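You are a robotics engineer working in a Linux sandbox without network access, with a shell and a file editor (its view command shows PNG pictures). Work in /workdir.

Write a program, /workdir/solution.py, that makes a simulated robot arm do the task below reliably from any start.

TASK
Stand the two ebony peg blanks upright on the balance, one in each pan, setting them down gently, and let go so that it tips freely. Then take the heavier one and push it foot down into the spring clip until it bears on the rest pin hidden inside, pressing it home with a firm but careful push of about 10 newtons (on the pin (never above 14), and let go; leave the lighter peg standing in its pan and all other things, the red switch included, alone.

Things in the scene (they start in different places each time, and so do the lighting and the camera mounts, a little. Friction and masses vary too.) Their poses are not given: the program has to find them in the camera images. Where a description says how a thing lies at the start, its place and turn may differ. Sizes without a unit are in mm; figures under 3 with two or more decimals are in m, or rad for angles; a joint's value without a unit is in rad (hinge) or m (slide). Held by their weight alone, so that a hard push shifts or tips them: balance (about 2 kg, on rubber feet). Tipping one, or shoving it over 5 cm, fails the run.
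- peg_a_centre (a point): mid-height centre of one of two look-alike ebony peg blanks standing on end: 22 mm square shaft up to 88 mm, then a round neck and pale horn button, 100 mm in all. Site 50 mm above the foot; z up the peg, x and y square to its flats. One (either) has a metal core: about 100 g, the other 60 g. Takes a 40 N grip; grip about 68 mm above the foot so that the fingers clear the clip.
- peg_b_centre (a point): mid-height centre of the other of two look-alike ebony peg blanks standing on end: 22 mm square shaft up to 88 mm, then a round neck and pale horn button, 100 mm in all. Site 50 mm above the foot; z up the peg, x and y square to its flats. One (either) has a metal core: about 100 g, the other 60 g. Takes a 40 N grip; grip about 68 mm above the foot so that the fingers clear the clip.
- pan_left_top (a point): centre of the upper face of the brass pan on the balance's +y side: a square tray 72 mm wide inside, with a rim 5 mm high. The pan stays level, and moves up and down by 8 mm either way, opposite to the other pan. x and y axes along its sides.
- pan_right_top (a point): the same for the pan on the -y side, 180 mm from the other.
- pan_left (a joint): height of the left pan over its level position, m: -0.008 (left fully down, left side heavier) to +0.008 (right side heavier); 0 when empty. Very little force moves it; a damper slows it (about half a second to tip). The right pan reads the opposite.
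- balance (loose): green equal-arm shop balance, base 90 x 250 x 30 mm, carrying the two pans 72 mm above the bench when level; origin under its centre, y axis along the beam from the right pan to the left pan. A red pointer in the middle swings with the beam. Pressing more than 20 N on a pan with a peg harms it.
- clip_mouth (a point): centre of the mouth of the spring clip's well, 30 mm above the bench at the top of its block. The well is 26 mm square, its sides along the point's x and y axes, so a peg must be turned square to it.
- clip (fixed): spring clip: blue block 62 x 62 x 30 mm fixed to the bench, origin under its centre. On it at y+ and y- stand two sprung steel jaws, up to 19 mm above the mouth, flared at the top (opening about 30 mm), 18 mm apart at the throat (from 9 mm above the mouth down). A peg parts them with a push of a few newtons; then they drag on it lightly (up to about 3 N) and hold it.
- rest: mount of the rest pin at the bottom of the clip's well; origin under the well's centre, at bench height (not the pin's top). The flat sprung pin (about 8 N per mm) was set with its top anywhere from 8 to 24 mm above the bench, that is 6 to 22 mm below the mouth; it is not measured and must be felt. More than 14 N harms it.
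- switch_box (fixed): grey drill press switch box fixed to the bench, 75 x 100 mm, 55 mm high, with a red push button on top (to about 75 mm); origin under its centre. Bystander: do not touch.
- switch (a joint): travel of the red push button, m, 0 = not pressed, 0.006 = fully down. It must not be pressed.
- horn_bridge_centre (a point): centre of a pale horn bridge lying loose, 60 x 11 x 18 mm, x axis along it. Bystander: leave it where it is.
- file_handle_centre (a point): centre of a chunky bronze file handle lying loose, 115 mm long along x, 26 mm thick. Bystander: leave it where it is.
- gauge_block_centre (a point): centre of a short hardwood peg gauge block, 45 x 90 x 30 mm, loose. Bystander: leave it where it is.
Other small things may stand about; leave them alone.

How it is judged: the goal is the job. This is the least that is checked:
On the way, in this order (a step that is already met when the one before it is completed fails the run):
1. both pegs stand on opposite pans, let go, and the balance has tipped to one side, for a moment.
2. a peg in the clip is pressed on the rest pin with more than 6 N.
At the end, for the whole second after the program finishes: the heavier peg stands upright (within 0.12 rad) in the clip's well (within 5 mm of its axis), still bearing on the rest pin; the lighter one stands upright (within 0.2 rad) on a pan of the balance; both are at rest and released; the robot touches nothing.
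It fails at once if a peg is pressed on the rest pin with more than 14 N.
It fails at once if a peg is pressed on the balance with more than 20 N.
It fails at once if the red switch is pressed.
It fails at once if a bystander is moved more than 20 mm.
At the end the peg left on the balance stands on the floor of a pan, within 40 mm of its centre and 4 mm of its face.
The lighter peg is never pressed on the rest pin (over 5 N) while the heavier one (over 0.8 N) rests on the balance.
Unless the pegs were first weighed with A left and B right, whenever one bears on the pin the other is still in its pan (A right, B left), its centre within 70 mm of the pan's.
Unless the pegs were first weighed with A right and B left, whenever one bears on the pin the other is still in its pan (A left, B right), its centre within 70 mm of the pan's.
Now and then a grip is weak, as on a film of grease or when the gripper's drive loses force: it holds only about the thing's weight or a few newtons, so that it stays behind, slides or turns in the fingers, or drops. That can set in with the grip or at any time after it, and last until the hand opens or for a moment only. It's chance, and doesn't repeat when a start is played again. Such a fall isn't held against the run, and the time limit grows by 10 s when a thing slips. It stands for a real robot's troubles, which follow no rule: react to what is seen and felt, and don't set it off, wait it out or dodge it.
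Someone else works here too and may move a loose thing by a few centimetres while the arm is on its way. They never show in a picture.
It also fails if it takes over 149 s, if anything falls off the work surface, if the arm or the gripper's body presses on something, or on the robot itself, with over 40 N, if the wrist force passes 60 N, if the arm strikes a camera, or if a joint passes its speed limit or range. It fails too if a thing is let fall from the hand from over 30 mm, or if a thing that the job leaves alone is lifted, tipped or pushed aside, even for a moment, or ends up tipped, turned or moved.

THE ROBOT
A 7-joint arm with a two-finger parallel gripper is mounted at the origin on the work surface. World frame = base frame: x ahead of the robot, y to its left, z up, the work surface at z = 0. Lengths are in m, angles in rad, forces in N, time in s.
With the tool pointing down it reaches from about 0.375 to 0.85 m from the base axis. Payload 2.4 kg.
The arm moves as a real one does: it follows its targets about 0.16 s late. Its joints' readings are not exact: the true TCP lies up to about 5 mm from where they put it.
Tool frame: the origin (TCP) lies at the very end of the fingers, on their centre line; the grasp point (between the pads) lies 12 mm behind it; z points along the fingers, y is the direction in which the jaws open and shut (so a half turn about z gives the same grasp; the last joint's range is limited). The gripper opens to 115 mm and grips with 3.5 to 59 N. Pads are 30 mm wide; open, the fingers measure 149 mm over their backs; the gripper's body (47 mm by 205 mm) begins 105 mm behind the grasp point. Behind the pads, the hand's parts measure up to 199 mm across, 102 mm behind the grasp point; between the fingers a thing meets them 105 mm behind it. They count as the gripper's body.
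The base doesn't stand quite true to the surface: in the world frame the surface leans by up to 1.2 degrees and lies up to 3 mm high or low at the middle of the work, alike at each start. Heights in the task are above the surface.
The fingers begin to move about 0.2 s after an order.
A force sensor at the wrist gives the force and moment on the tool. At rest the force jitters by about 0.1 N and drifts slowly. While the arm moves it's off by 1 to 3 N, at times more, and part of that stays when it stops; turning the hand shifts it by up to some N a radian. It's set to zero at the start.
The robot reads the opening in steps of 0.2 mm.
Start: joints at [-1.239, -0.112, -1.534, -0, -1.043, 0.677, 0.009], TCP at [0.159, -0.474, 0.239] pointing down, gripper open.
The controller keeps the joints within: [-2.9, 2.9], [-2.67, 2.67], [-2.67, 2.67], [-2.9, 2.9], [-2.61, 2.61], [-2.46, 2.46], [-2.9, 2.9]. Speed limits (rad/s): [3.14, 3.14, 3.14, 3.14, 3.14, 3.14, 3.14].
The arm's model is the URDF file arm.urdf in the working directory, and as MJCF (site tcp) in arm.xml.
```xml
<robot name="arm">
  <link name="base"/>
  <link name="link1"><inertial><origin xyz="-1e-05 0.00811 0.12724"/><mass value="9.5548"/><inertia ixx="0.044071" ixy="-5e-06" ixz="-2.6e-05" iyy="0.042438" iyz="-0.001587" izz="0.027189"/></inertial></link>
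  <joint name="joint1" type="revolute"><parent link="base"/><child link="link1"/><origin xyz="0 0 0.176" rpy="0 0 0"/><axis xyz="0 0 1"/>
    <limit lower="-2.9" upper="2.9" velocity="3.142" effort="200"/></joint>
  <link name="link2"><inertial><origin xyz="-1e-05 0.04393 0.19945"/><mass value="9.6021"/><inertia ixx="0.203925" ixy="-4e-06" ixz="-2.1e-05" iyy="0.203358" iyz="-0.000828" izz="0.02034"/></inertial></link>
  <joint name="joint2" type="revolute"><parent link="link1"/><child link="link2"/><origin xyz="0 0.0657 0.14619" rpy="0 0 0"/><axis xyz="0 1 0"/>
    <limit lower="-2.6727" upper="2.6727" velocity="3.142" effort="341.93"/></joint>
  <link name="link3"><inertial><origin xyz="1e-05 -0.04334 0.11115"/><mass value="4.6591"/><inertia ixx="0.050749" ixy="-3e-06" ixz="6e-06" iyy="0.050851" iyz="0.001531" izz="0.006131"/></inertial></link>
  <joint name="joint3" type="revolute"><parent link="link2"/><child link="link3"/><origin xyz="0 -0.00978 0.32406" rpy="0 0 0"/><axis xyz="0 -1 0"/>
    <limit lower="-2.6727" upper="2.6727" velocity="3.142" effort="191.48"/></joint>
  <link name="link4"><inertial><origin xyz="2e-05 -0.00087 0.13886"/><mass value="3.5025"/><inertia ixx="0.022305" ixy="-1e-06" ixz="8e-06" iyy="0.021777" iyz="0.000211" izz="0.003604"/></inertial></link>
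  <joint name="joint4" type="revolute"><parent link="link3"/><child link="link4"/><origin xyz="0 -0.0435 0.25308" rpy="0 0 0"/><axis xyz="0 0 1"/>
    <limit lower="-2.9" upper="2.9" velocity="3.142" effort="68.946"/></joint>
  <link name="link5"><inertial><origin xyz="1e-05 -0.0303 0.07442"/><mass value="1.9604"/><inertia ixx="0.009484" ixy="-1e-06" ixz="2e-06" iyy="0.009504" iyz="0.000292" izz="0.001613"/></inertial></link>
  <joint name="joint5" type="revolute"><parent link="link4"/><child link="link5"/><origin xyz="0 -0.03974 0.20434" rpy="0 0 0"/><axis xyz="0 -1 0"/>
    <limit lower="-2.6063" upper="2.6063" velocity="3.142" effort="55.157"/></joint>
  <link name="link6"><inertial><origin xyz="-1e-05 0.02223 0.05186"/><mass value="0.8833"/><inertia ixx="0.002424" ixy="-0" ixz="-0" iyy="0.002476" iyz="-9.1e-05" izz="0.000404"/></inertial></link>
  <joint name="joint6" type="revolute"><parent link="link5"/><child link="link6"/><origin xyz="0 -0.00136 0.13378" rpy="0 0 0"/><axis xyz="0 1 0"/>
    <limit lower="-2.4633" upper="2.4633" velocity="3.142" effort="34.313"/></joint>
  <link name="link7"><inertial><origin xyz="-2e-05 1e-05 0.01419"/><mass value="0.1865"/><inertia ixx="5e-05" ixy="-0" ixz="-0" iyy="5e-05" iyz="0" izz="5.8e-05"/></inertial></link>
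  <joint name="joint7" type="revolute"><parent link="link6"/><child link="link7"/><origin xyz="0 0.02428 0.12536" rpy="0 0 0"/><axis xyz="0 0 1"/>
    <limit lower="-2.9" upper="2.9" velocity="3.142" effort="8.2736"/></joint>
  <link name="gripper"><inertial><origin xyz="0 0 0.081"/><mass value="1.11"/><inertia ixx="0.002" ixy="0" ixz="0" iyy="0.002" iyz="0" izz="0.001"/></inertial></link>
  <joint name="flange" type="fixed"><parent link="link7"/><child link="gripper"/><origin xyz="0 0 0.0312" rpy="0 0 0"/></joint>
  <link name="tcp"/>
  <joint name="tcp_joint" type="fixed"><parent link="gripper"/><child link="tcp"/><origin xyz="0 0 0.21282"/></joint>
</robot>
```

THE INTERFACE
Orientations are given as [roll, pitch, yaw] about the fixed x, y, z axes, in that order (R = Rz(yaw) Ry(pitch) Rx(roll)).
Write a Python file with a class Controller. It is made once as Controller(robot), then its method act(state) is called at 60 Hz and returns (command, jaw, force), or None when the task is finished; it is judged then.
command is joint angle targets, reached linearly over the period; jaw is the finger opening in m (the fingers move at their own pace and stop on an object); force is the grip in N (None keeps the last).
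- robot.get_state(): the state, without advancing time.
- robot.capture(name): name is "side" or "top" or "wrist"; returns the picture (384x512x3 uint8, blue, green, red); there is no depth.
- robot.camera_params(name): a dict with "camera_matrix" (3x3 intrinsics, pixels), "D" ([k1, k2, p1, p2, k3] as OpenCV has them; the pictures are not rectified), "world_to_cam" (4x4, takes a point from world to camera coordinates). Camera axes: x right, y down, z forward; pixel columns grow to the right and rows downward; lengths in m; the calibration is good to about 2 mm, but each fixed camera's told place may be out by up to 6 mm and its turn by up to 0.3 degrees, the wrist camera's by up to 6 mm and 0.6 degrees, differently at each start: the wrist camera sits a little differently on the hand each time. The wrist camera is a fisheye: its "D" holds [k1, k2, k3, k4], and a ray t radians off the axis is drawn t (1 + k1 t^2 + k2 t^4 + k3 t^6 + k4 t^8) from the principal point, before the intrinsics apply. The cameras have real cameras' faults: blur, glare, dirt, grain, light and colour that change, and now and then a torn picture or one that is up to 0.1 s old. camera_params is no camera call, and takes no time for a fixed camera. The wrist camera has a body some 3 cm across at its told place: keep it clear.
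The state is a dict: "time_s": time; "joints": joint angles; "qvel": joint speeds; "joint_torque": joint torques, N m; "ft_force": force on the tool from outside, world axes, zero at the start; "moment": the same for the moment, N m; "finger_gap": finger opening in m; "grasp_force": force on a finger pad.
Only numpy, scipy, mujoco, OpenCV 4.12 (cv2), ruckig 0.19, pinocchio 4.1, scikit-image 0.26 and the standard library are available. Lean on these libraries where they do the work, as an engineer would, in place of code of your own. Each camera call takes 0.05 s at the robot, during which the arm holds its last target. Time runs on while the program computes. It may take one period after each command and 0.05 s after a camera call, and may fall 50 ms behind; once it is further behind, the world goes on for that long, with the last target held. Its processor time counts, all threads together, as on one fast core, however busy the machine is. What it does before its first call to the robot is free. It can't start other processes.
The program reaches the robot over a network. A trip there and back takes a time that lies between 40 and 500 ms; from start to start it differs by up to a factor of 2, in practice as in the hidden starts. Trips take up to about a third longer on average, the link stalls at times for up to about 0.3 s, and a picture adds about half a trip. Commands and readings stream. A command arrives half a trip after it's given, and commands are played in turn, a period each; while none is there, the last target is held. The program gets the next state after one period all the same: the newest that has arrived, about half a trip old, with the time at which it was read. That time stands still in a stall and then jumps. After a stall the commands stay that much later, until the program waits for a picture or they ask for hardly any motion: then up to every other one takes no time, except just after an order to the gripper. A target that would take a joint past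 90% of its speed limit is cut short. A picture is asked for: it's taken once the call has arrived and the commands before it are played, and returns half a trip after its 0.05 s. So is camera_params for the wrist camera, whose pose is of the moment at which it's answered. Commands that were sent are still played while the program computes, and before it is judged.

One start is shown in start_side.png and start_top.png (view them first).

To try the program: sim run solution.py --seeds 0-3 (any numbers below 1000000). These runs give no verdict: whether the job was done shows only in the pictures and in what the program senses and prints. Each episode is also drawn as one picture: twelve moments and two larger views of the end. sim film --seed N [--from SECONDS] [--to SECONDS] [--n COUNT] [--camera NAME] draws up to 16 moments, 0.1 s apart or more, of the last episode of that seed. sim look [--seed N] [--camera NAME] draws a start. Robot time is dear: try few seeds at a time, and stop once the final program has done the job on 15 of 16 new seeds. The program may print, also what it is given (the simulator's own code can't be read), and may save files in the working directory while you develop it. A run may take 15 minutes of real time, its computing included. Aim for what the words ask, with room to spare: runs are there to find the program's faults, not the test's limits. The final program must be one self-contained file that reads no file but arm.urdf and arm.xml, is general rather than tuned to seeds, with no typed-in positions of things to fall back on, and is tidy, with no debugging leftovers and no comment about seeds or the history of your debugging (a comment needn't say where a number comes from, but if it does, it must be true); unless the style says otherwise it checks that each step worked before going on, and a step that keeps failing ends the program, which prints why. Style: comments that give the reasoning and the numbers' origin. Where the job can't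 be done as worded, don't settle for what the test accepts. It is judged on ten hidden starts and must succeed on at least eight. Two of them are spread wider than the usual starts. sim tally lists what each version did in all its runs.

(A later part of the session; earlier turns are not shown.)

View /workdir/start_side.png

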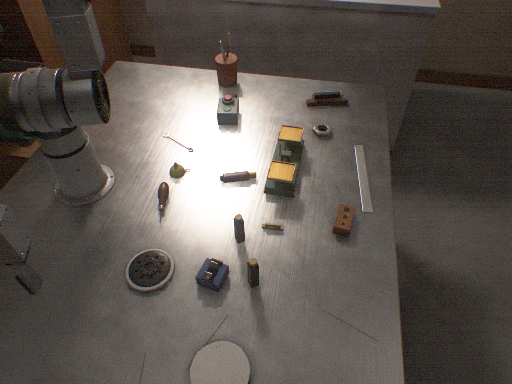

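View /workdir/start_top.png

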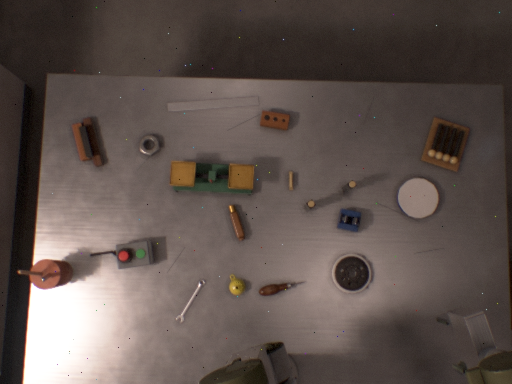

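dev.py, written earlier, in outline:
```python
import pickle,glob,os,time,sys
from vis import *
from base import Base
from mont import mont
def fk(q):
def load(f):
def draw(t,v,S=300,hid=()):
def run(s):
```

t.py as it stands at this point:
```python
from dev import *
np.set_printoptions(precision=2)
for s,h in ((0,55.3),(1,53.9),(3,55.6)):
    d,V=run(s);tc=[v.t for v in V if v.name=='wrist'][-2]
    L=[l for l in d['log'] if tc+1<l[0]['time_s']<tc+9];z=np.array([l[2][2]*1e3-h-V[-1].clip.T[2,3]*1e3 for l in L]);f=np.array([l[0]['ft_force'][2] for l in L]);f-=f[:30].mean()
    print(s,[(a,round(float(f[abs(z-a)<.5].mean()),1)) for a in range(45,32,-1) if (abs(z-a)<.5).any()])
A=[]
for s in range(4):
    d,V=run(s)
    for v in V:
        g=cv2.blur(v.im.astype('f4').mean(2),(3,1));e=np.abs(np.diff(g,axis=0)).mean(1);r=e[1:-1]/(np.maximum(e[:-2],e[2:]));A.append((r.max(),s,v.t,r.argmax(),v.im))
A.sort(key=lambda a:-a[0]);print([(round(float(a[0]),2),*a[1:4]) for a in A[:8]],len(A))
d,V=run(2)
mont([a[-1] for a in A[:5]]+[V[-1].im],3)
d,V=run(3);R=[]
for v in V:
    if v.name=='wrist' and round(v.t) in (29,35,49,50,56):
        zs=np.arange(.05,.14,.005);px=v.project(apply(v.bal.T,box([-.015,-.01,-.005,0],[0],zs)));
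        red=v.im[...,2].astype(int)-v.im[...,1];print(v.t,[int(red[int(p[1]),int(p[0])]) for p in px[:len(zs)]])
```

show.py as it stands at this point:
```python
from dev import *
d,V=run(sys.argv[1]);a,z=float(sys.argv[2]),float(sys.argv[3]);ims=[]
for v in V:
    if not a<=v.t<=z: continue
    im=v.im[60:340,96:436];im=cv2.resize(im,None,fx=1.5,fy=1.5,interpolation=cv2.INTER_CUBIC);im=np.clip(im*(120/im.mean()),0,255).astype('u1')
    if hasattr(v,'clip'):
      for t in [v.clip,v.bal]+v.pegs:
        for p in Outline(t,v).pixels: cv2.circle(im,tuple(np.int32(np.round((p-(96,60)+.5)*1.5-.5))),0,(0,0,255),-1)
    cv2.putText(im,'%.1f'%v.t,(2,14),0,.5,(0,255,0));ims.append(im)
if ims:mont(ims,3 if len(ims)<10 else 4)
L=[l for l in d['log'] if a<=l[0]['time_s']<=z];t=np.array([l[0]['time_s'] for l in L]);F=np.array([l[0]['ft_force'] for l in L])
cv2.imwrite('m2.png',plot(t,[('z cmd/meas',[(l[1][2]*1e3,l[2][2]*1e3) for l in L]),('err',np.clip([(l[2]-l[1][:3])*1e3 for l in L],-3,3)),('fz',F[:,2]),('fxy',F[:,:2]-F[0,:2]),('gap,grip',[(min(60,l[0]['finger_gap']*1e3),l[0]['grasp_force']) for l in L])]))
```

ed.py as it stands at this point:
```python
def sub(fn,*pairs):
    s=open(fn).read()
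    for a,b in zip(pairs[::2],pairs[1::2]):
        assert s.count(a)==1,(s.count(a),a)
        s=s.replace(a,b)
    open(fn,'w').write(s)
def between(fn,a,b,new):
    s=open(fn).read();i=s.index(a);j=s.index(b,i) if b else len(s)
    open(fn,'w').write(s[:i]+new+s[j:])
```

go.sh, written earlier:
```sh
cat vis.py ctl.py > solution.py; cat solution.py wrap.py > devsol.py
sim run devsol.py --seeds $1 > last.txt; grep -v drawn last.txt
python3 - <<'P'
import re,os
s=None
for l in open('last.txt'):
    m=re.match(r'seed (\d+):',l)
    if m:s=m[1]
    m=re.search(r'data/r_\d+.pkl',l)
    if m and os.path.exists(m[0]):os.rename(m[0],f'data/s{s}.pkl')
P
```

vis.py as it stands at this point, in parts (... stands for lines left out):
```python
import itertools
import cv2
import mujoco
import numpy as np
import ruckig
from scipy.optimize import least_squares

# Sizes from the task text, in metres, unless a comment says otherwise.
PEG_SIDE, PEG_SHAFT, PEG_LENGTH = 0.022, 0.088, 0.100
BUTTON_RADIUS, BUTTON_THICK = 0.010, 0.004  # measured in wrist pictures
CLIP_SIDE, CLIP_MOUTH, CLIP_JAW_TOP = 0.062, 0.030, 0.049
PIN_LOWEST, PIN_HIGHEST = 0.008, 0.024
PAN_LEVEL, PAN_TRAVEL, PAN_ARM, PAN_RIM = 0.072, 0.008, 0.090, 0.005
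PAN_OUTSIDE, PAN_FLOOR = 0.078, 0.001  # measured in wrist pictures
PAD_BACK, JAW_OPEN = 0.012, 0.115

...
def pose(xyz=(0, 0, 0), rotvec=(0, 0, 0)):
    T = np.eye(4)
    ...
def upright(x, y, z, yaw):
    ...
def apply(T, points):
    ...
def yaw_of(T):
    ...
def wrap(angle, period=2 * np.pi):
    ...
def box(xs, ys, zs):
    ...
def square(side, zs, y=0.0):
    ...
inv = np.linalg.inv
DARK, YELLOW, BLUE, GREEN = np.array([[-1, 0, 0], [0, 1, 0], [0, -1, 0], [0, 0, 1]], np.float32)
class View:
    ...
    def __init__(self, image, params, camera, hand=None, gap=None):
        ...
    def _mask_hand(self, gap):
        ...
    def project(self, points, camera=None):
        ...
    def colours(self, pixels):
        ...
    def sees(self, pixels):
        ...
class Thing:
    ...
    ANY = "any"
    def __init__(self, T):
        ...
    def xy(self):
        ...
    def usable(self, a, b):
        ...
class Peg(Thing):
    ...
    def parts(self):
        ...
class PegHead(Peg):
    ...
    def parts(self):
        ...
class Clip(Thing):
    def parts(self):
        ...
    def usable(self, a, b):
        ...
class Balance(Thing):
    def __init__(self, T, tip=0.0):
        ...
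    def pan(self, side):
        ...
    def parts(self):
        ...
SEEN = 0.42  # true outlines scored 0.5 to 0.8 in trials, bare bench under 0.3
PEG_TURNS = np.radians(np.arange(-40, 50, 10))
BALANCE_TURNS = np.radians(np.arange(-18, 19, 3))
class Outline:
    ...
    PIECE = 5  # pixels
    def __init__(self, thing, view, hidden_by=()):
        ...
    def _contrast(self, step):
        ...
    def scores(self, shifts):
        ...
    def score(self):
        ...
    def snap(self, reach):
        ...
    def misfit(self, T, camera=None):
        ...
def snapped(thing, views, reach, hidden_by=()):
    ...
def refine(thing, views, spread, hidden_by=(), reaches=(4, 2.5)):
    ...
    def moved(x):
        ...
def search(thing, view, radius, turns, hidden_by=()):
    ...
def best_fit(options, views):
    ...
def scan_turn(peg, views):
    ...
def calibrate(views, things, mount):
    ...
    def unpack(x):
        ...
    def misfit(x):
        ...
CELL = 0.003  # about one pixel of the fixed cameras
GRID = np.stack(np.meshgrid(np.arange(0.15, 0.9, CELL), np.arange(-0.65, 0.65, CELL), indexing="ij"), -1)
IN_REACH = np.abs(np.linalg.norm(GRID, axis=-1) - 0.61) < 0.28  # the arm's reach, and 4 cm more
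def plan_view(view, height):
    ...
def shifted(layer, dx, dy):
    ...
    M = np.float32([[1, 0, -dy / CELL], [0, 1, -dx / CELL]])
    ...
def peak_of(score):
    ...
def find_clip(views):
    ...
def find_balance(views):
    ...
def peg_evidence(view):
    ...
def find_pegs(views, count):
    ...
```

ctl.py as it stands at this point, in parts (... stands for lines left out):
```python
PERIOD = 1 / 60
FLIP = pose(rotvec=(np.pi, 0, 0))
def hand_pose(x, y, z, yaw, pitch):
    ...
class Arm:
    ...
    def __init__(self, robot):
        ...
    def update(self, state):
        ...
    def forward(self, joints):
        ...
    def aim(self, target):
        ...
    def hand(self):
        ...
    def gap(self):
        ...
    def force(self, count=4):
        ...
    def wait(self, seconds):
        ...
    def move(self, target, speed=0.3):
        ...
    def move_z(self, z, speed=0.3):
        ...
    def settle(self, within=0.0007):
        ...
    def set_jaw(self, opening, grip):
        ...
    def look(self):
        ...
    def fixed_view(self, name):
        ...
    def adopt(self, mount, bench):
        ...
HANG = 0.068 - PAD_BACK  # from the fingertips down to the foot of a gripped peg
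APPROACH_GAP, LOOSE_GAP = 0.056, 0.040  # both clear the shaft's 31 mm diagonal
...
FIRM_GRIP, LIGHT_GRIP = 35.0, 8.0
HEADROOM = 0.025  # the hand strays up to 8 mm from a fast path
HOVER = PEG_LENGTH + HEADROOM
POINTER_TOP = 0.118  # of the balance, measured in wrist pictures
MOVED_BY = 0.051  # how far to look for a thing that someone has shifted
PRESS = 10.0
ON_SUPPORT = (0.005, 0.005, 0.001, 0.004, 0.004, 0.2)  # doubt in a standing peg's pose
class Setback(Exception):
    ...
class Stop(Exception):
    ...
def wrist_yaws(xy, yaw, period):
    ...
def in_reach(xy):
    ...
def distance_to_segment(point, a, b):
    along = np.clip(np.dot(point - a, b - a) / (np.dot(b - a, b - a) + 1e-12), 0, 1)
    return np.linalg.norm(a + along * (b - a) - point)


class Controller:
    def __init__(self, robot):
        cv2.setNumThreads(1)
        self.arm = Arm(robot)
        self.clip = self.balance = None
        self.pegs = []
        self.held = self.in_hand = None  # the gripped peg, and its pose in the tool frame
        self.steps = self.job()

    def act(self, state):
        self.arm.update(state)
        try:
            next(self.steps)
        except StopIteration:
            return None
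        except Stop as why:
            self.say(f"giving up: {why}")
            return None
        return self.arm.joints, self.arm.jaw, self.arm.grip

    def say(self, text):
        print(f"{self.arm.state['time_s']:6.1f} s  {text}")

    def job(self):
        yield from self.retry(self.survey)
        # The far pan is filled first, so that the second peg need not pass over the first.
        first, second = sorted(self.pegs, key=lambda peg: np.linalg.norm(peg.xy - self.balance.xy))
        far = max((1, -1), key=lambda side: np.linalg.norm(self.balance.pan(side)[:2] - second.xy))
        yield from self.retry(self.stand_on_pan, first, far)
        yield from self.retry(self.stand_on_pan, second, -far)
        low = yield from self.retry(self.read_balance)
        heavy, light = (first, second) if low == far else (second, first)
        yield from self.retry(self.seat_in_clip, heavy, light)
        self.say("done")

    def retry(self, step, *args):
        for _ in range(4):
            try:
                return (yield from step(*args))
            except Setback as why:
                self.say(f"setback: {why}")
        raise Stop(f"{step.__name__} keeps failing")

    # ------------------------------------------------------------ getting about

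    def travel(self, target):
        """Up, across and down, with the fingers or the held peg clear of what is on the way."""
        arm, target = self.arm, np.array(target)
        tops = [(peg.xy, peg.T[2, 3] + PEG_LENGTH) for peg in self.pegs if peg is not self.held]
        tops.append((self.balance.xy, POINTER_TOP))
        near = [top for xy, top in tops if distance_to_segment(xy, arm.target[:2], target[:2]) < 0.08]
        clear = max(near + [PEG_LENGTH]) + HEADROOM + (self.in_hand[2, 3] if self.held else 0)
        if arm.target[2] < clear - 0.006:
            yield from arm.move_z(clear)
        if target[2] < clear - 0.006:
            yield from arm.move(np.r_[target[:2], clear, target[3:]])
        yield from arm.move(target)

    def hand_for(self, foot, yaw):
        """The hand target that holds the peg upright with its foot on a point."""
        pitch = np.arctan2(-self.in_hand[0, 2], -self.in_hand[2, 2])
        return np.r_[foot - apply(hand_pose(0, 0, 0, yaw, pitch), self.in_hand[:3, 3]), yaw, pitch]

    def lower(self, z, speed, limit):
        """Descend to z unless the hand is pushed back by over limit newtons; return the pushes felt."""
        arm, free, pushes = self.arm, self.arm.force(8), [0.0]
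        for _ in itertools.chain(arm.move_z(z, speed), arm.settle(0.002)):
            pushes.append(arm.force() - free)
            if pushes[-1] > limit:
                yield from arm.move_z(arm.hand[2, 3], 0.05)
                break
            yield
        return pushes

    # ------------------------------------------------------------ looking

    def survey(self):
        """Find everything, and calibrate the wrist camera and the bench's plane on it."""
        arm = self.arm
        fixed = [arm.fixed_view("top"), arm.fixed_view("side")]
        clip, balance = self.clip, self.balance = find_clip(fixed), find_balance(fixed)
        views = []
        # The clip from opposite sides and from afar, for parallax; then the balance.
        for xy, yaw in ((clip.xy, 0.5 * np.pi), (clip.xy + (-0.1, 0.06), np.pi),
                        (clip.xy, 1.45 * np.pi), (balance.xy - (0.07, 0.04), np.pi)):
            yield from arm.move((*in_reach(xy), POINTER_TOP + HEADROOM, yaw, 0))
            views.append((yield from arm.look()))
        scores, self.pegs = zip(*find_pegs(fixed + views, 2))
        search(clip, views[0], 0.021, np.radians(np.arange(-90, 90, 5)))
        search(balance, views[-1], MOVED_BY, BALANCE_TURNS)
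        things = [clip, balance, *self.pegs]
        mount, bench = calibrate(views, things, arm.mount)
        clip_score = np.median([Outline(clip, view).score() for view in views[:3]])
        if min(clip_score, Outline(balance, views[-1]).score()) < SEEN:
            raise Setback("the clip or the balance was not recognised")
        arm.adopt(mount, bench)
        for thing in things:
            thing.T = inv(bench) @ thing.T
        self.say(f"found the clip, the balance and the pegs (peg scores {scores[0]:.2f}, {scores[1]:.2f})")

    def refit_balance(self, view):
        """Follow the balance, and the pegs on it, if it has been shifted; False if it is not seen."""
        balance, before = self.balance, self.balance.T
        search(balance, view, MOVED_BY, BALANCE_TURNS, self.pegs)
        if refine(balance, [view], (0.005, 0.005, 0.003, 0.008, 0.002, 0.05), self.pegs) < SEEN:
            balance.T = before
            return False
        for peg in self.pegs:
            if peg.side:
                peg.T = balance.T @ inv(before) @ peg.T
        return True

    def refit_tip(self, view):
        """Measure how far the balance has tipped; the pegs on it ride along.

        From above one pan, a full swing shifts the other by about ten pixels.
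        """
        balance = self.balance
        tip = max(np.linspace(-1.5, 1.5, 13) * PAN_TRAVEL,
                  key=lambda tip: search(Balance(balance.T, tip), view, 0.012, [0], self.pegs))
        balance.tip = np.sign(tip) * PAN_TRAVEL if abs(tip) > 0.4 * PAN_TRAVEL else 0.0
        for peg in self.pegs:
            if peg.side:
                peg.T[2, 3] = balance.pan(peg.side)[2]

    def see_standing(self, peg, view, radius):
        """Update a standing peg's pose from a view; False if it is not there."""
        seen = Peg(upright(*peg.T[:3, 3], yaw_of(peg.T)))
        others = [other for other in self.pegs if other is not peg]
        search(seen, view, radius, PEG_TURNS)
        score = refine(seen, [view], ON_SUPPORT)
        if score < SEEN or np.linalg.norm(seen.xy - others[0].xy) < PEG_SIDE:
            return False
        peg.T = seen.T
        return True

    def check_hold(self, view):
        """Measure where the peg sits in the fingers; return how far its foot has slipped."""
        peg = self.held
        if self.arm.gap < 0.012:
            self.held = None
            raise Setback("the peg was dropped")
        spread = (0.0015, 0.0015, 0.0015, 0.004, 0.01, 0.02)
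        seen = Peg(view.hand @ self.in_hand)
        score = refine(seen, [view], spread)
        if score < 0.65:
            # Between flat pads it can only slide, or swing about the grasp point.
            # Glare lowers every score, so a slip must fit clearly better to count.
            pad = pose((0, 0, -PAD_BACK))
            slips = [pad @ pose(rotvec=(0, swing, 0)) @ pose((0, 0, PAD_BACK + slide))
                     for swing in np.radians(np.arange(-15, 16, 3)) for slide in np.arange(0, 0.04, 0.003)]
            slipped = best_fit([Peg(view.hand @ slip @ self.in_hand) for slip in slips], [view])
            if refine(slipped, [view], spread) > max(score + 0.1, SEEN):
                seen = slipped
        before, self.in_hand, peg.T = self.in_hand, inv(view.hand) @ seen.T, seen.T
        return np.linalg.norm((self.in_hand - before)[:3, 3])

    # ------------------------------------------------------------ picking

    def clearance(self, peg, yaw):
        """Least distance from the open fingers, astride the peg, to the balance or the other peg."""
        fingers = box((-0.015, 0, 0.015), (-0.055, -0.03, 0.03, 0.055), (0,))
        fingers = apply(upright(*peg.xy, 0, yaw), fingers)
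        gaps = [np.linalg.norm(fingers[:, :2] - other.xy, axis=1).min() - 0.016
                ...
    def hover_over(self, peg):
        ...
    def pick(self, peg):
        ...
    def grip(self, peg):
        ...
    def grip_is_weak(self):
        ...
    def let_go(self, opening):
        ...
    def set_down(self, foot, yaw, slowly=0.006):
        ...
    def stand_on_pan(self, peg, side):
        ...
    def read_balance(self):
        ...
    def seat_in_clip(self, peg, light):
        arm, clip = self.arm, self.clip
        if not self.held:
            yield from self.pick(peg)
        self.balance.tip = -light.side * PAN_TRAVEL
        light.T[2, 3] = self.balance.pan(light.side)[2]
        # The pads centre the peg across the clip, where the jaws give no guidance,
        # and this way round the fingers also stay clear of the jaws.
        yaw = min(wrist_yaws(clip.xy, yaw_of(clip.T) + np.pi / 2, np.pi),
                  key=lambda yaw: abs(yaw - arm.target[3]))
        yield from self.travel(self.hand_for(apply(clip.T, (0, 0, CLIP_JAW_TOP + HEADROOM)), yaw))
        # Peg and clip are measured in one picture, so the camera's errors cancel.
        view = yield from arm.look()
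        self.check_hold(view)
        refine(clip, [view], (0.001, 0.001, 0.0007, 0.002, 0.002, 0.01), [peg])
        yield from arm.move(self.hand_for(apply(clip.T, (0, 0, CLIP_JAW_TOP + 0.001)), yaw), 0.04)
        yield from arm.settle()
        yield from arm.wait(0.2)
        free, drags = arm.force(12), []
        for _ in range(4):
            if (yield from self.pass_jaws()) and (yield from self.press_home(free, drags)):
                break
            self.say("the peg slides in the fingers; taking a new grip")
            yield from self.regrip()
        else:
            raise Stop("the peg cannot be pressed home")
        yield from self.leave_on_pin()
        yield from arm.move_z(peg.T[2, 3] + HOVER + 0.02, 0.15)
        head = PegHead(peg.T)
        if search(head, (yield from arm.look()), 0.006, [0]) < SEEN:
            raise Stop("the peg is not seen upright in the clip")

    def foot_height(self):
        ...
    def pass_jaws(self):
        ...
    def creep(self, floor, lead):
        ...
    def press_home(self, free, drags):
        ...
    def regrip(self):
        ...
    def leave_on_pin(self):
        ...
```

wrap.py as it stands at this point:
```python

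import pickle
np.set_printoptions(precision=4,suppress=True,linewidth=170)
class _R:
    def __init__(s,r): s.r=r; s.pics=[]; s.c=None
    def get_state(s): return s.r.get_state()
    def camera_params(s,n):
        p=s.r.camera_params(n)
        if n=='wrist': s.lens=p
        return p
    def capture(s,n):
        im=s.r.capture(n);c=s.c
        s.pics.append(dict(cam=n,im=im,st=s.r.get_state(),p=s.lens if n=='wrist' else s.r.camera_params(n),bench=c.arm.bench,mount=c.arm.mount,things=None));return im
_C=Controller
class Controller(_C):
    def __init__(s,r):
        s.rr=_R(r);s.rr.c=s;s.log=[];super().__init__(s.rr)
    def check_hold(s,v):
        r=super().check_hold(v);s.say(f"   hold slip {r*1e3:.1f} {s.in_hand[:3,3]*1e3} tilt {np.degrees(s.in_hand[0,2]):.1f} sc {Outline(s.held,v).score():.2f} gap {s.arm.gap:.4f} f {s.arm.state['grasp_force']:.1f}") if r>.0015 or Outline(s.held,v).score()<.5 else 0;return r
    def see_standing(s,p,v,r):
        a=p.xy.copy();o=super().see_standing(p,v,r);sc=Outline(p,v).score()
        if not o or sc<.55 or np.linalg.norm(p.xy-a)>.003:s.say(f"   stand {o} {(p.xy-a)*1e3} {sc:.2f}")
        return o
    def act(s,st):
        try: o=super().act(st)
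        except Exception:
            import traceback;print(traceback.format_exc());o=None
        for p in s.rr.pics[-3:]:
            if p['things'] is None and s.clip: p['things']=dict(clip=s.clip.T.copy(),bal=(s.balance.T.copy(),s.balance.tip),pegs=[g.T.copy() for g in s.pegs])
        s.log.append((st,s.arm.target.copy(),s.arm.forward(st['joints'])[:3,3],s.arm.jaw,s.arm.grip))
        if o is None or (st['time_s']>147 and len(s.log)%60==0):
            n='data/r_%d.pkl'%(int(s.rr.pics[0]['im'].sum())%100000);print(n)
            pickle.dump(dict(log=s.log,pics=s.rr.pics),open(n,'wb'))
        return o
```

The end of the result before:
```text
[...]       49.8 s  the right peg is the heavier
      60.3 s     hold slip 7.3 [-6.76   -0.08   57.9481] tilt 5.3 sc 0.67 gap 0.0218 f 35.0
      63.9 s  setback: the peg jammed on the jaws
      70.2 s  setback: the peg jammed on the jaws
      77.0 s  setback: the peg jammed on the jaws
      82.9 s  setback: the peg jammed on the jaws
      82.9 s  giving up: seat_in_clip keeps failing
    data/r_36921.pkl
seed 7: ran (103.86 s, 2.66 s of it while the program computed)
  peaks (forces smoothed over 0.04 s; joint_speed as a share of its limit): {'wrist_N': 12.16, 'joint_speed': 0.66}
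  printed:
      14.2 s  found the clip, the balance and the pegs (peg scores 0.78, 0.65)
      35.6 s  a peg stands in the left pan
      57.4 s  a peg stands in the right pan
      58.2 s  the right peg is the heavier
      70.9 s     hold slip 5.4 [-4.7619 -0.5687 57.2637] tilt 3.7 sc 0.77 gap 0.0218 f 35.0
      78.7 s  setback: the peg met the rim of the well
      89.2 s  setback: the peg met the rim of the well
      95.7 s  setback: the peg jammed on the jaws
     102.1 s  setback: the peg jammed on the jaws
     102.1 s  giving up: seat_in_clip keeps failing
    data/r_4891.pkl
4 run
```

```bash
cd /workdir; cat > t.py <<'E'
from dev import *
ims=[]
for s,t in ((4,69.1),(5,59.7),(6,60.3),(7,70.9),(5,20.4)):
    d,V=run(s);i=np.argmin([abs(v.t-t) for v in V])
    for v in V[i-2:i+1]:
        p=min(v.pegs,key=lambda p:np.linalg.norm(p.xy-v.hand[:2,3]));ims.append(draw(p,v,380))
mont([ims[3*j+i] for i in range(3) for j in range(5)],5)
E
python3 t.py
```

View /workdir/m.png

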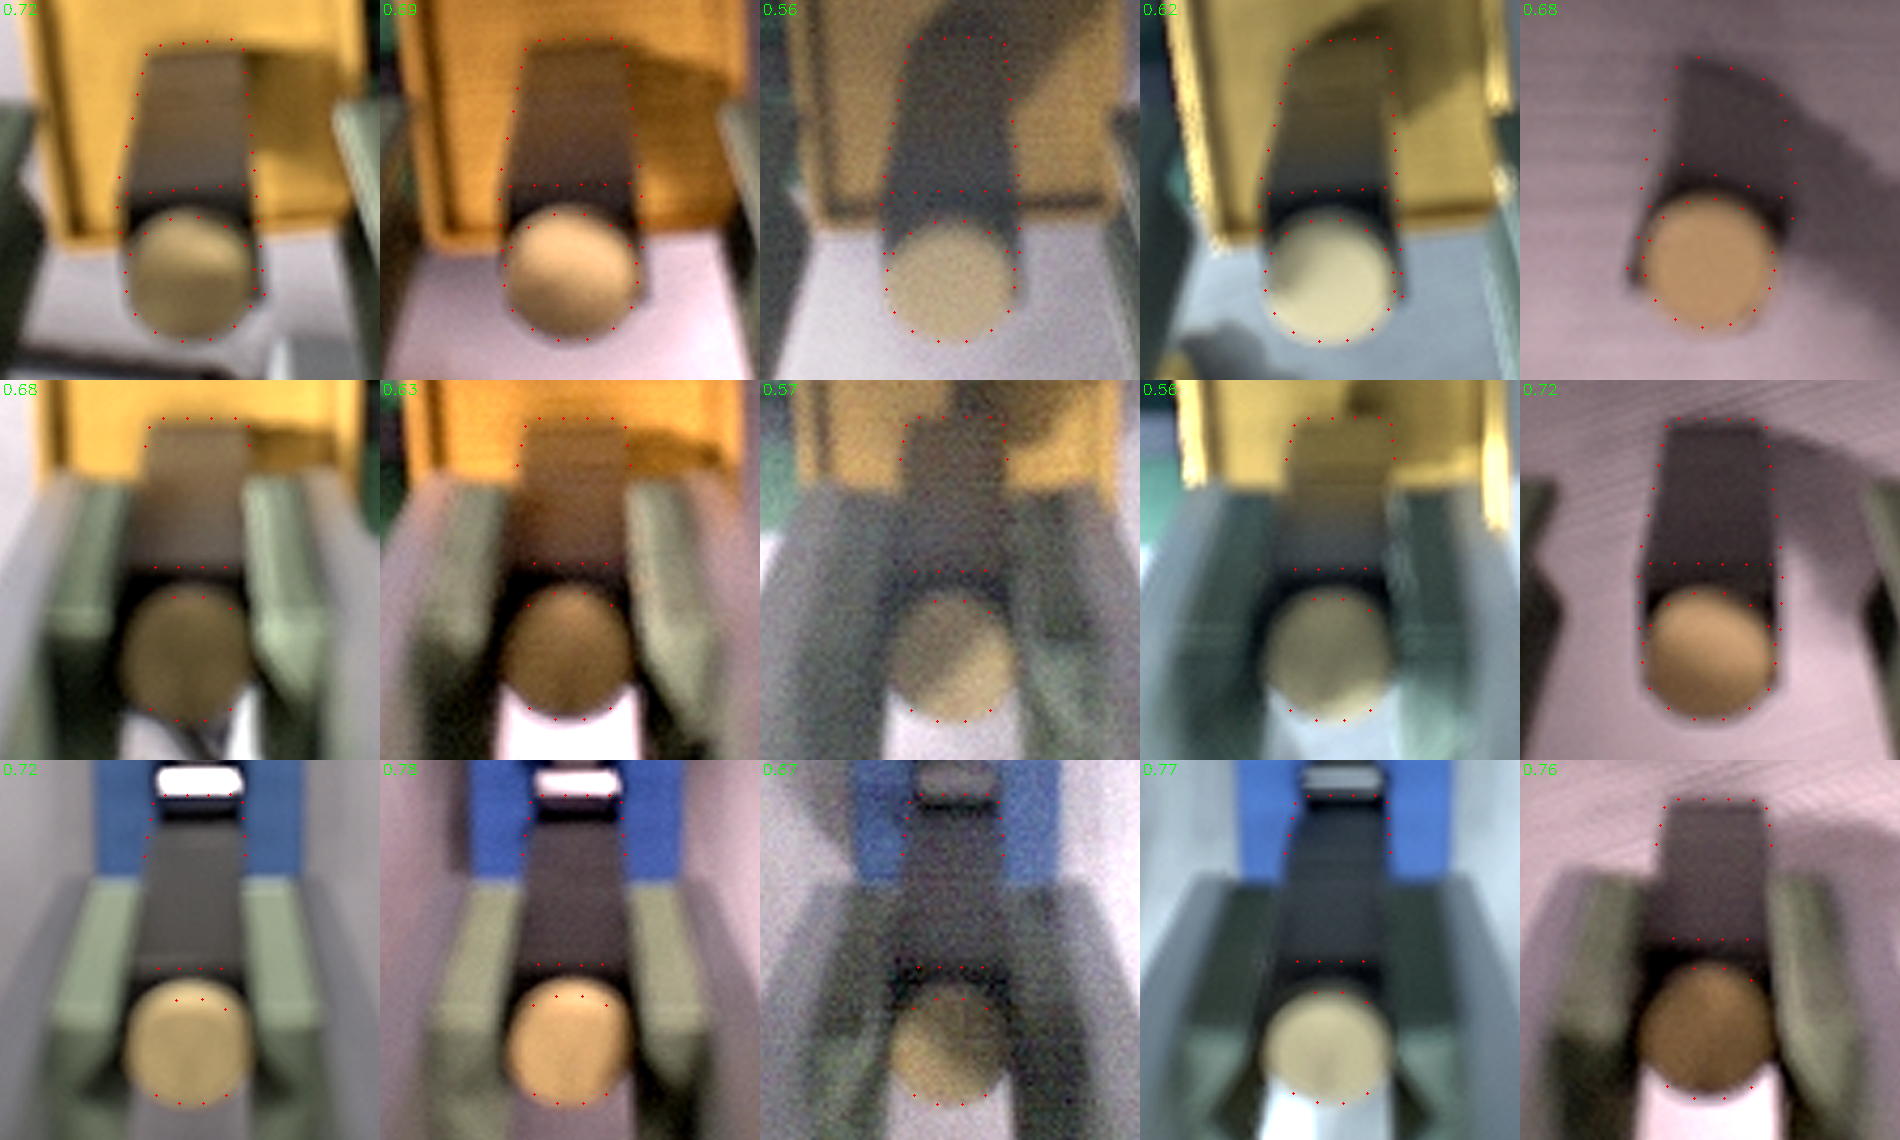

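```bash
cd /workdir; cat > t.py <<'E'
from dev import *
import vis
np.set_printoptions(precision=2)
S=[]
for s in range(8):
    d,V=run(s);W=[v for v in V if v.name=='wrist'];G=[p['st']['finger_gap'] for p in d['pics'] if p['cam']=='wrist']
    for i in range(4,len(W)-2):
        if G[i]>.1 and .05<G[i+1]<.06 and G[i+2]<.03:
            v=W[i+1];S.append((s,W[i:i+3],min(v.pegs,key=lambda p:np.linalg.norm(p.xy-v.hand[:2,3])).T))
def ev(pr=False):
    r=[]
    for s,W,T in S:
        p=Peg(T.copy());refine(p,W[:2],(.005,.005,.005,.004,.004,.2));m=np.mean(np.concatenate([o.misfit(p.T)**2 for o in snapped(p,W[1:2],2.5)]))
        a=Peg(T.copy());refine(a,W[1:2],(.005,.005,.0001,.004,.004,.2));h=Peg(T.copy());refine(h,W[:1],(.005,.005,.0001,.004,.004,.2))
        r.append((m,(p.T-T)[2,3]*1e3,Outline(p,W[1]).score(),np.linalg.norm(a.xy-h.xy)*1e3))
        if pr:print(s,W[1].t,np.array(r[-1]))
    return np.mean(r,0),np.std(r,0)
for R in (.0095,.01):
  for th in (.004,.005,.006,.007,.008):
    vis.BUTTON_THICK=th;vis.BUTTON_RADIUS=R;print(R,th,*ev())
vis.BUTTON_THICK=.006;ev(True)
E
python3 t.py; python3 show.py 5 14 21
```

View /workdir/m2.png

```text
0.0095 0.004 [0.41 2.11 0.68 0.71] [0.08 0.76 0.04 0.29]
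0.0095 0.005 [0.43 1.7  0.68 0.63] [0.08 0.76 0.04 0.3 ]
0.0095 0.006 [0.44 1.46 0.68 0.58] [0.06 0.64 0.04 0.31]
0.0095 0.007 [0.45 1.16 0.68 0.52] [0.06 0.75 0.05 0.28]
0.0095 0.008 [0.41 0.93 0.68 0.5 ] [0.06 0.72 0.05 0.25]
0.01 0.004 [0.38 0.09 0.68 0.55] [0.06 0.75 0.05 0.24]
0.01 0.005 [ 0.39 -0.08  0.68  0.49] [0.06 0.7  0.05 0.26]
0.01 0.006 [ 0.35 -0.33  0.68  0.45] [0.06 0.62 0.05 0.21]
0.01 0.007 [ 0.33 -0.41  0.68  0.46] [0.07 0.7  0.05 0.21]
0.01 0.008 [ 0.33 -0.52  0.68  0.48] [0.07 0.67 0.05 0.22]
0 17.775 [ 0.31 -0.35  0.72  0.72]
0 37.15 [ 0.35 -1.33  0.7   0.27]
0 55.2833 [ 0.35 -0.72  0.68  0.4 ]
1 21.4333 [ 0.36 -0.    0.73  0.39]
1 42.9833 [ 0.32 -0.11  0.72  0.22]
1 63.975 [0.46 1.21 0.73 0.14]
2 16.3 [ 0.28 -0.43  0.67  0.39]
2 34.4667 [ 0.3  -0.21  0.6   0.4 ]
2 50.6167 [ 0.31 -1.31  0.66  0.45]
3 21.1167 [ 0.44 -0.52  0.72  0.56]
3 42.275 [ 0.34 -0.34  0.71  0.4 ]
3 61.2833 [ 0.37 -0.34  0.72  0.19]
4 20.4 [0.31 0.44 0.66 0.56]
4 40.8083 [0.31 0.05 0.66 0.3 ]
4 60.275 [ 0.45 -0.    0.72  0.88]
5 17.6167 [0.38 0.31 0.71 0.73]
5 36.0083 [ 0.23 -0.81  0.66  0.58]
5 52.6583 [0.45 0.12 0.69 0.41]
6 18.3917 [ 0.34 -0.77  0.72  0.5 ]
6 37.1167 [ 0.34 -1.87  0.71  0.65]
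6 53.3667 [ 0.39 -0.04  0.54  0.68]
7 21.4333 [ 0.32 -0.62  0.7   0.13]
7 43.1417 [ 0.31 -0.1   0.62  0.15]
7 63.1167 [ 0.41 -0.07  0.6   0.79]
```

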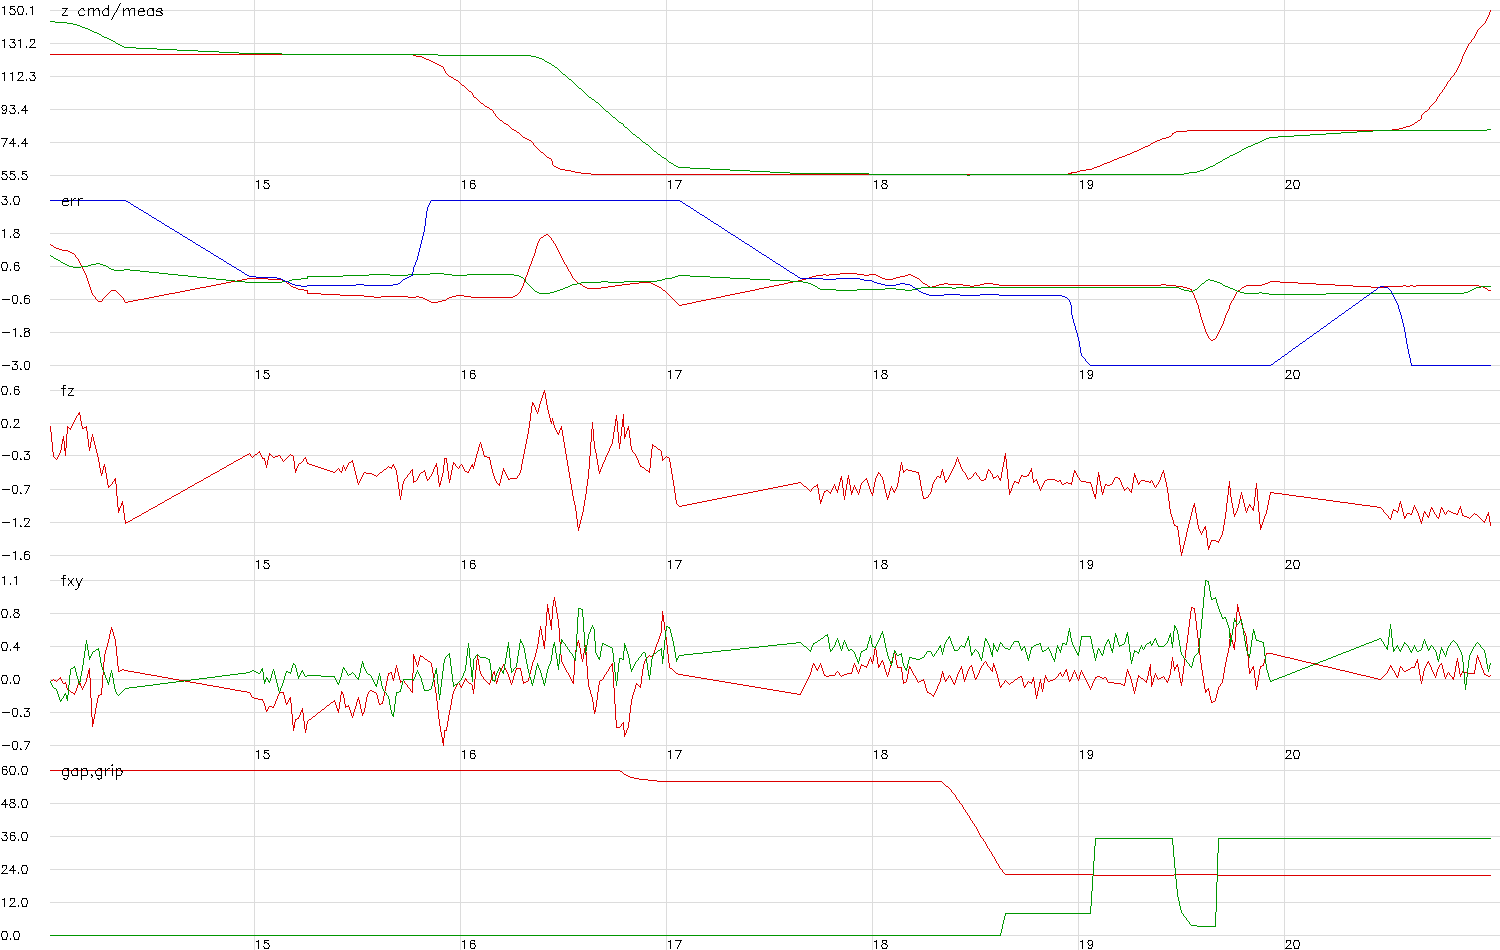

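```bash
cd /workdir; python3 - <<'E'
from ed import *
sub('vis.py','= 0.010, 0.004  #','= 0.010, 0.007  #')
sub('ctl.py','''spread = (0.0015, 0.0015, 0.0015, 0.004, 0.01, 0.02)''','''spread = (0.0015, 0.0007, 0.0007, 0.002, 0.01, 0.01)''',
'''        yield from self.travel(self.hand_for(apply(clip.T, (0, 0, CLIP_JAW_TOP + HEADROOM)), yaw))
        # Peg and clip are measured in one picture, so the camera's errors cancel.
        view = yield from arm.look()
        self.check_hold(view)
        refine(clip, [view], (0.001, 0.001, 0.0007, 0.002, 0.002, 0.01), [peg])
''','''        over, beside = apply(clip.T, [(x, 0, CLIP_JAW_TOP + HEADROOM) for x in (0, -0.022)])
        yield from self.travel(self.hand_for(over, yaw))
        view = yield from arm.look()
        refine(clip, [view], (0.001, 0.001, 0.0007, 0.002, 0.002, 0.01), [peg])
        if tried_before or self.head_has_shifted(view):
            # The foot cannot be told from the dark well, so it is measured over the blue.
            yield from arm.move(self.hand_for(beside + (0, 0, 0.015), yaw), 0.1)
            self.check_hold((yield from arm.look()))
            yield from arm.move(self.hand_for(over, yaw), 0.1)
''','''        arm, clip = self.arm, self.clip
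        if not self.held:
''','''        arm, clip, tried_before = self.arm, self.clip, self.held is peg
        if not tried_before:
''','''    # ------------------------------------------------------------ picking
''','''    def head_has_shifted(self, view):
        """Whether the held peg's button has left its place in the picture."""
        rows = np.arange(-30, 12, 0.5)
        scores = Outline(PegHead(view.hand @ self.in_hand), view).scores(np.outer(rows, (0, 1)))
        return abs(rows[scores.argmax()]) > 1

    # ------------------------------------------------------------ picking
''')
sub('wrap.py','''    def see_standing''','''    def head_has_shifted(s,v):
        o=super().head_has_shifted(v)
        if o:s.say('   head shifted')
        return o
    def see_standing''')
E
bash go.sh 4-7
```

```text
seed 4: ran (96.13 s, 2.53 s of it while the program computed)
  peaks (forces smoothed over 0.04 s; joint_speed as a share of its limit): {'wrist_N': 9.23, 'joint_speed': 0.56}
  printed:
      13.2 s  found the clip, the balance and the pegs (peg scores 0.72, 0.61)
      33.8 s  a peg stands in the left pan
      53.9 s  a peg stands in the right pan
      54.6 s  the left peg is the heavier
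      86.8 s  pressed the pin with 9.5 N, 11 mm over the bench
      94.5 s  done
    data/r_61318.pkl
seed 5: ran (136.56 s, 2.56 s of it while the program computed)
  peaks (forces smoothed over 0.04 s; joint_speed as a share of its limit): {'wrist_N': 9.0, 'joint_speed': 0.66}
  printed:
      11.3 s  found the clip, the balance and the pegs (peg scores 0.63, 0.63)
      29.6 s  a peg stands in the left pan
      48.3 s  a peg stands in the right pan
      48.9 s  the right peg is the heavier
      72.9 s  pressed the pin with 9.5 N, 19 mm over the bench
     134.9 s  done
    data/r_78846.pkl
seed 6: ran (155.19 s, 4.4 s of it while the program computed)
  peaks (forces smoothed over 0.04 s; joint_speed as a share of its limit): {'wrist_N': 8.81, 'joint_speed': 0.58}
  printed:
      11.8 s  found the clip, the balance and the pegs (peg scores 0.77, 0.59)
      21.7 s     hold slip 27.0 [ 0.2432 -0.2526 82.5207] tilt 0.1 sc 0.70 gap 0.0220 f 1.4
      23.1 s  setback: the grip was weak
      29.9 s     hold slip 24.2 [-0.3947 -0.4746 79.491 ] tilt -0.1 sc 0.71 gap 0.0220 f 3.8
      31.4 s  setback: the grip was weak
      47.5 s  a peg stands in the left pan
      65.7 s  a peg stands in the right pan
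      66.2 s  the right peg is the heavier
      91.9 s  pressed the pin with 9.3 N, 13 mm over the bench
    data/r_36921.pkl
    data/r_36921.pkl
    data/r_36921.pkl
    data/r_36921.pkl
    data/r_36921.pkl
     153.5 s  done
    data/r_36921.pkl
seed 7: ran (102.57 s, 2.73 s of it while the program computed)
  peaks (forces smoothed over 0.04 s; joint_speed as a share of its limit): {'wrist_N': 9.2, 'joint_speed': 0.66}
  printed:
      14.2 s  found the clip, the balance and the pegs (peg scores 0.78, 0.65)
      35.8 s  a peg stands in the left pan
      57.4 s  a peg stands in the right pan
      58.3 s  the right peg is the heavier
      90.1 s  pressed the pin with 9.7 N, 11 mm over the bench
     100.9 s  done
    data/r_4891.pkl
4 run
```

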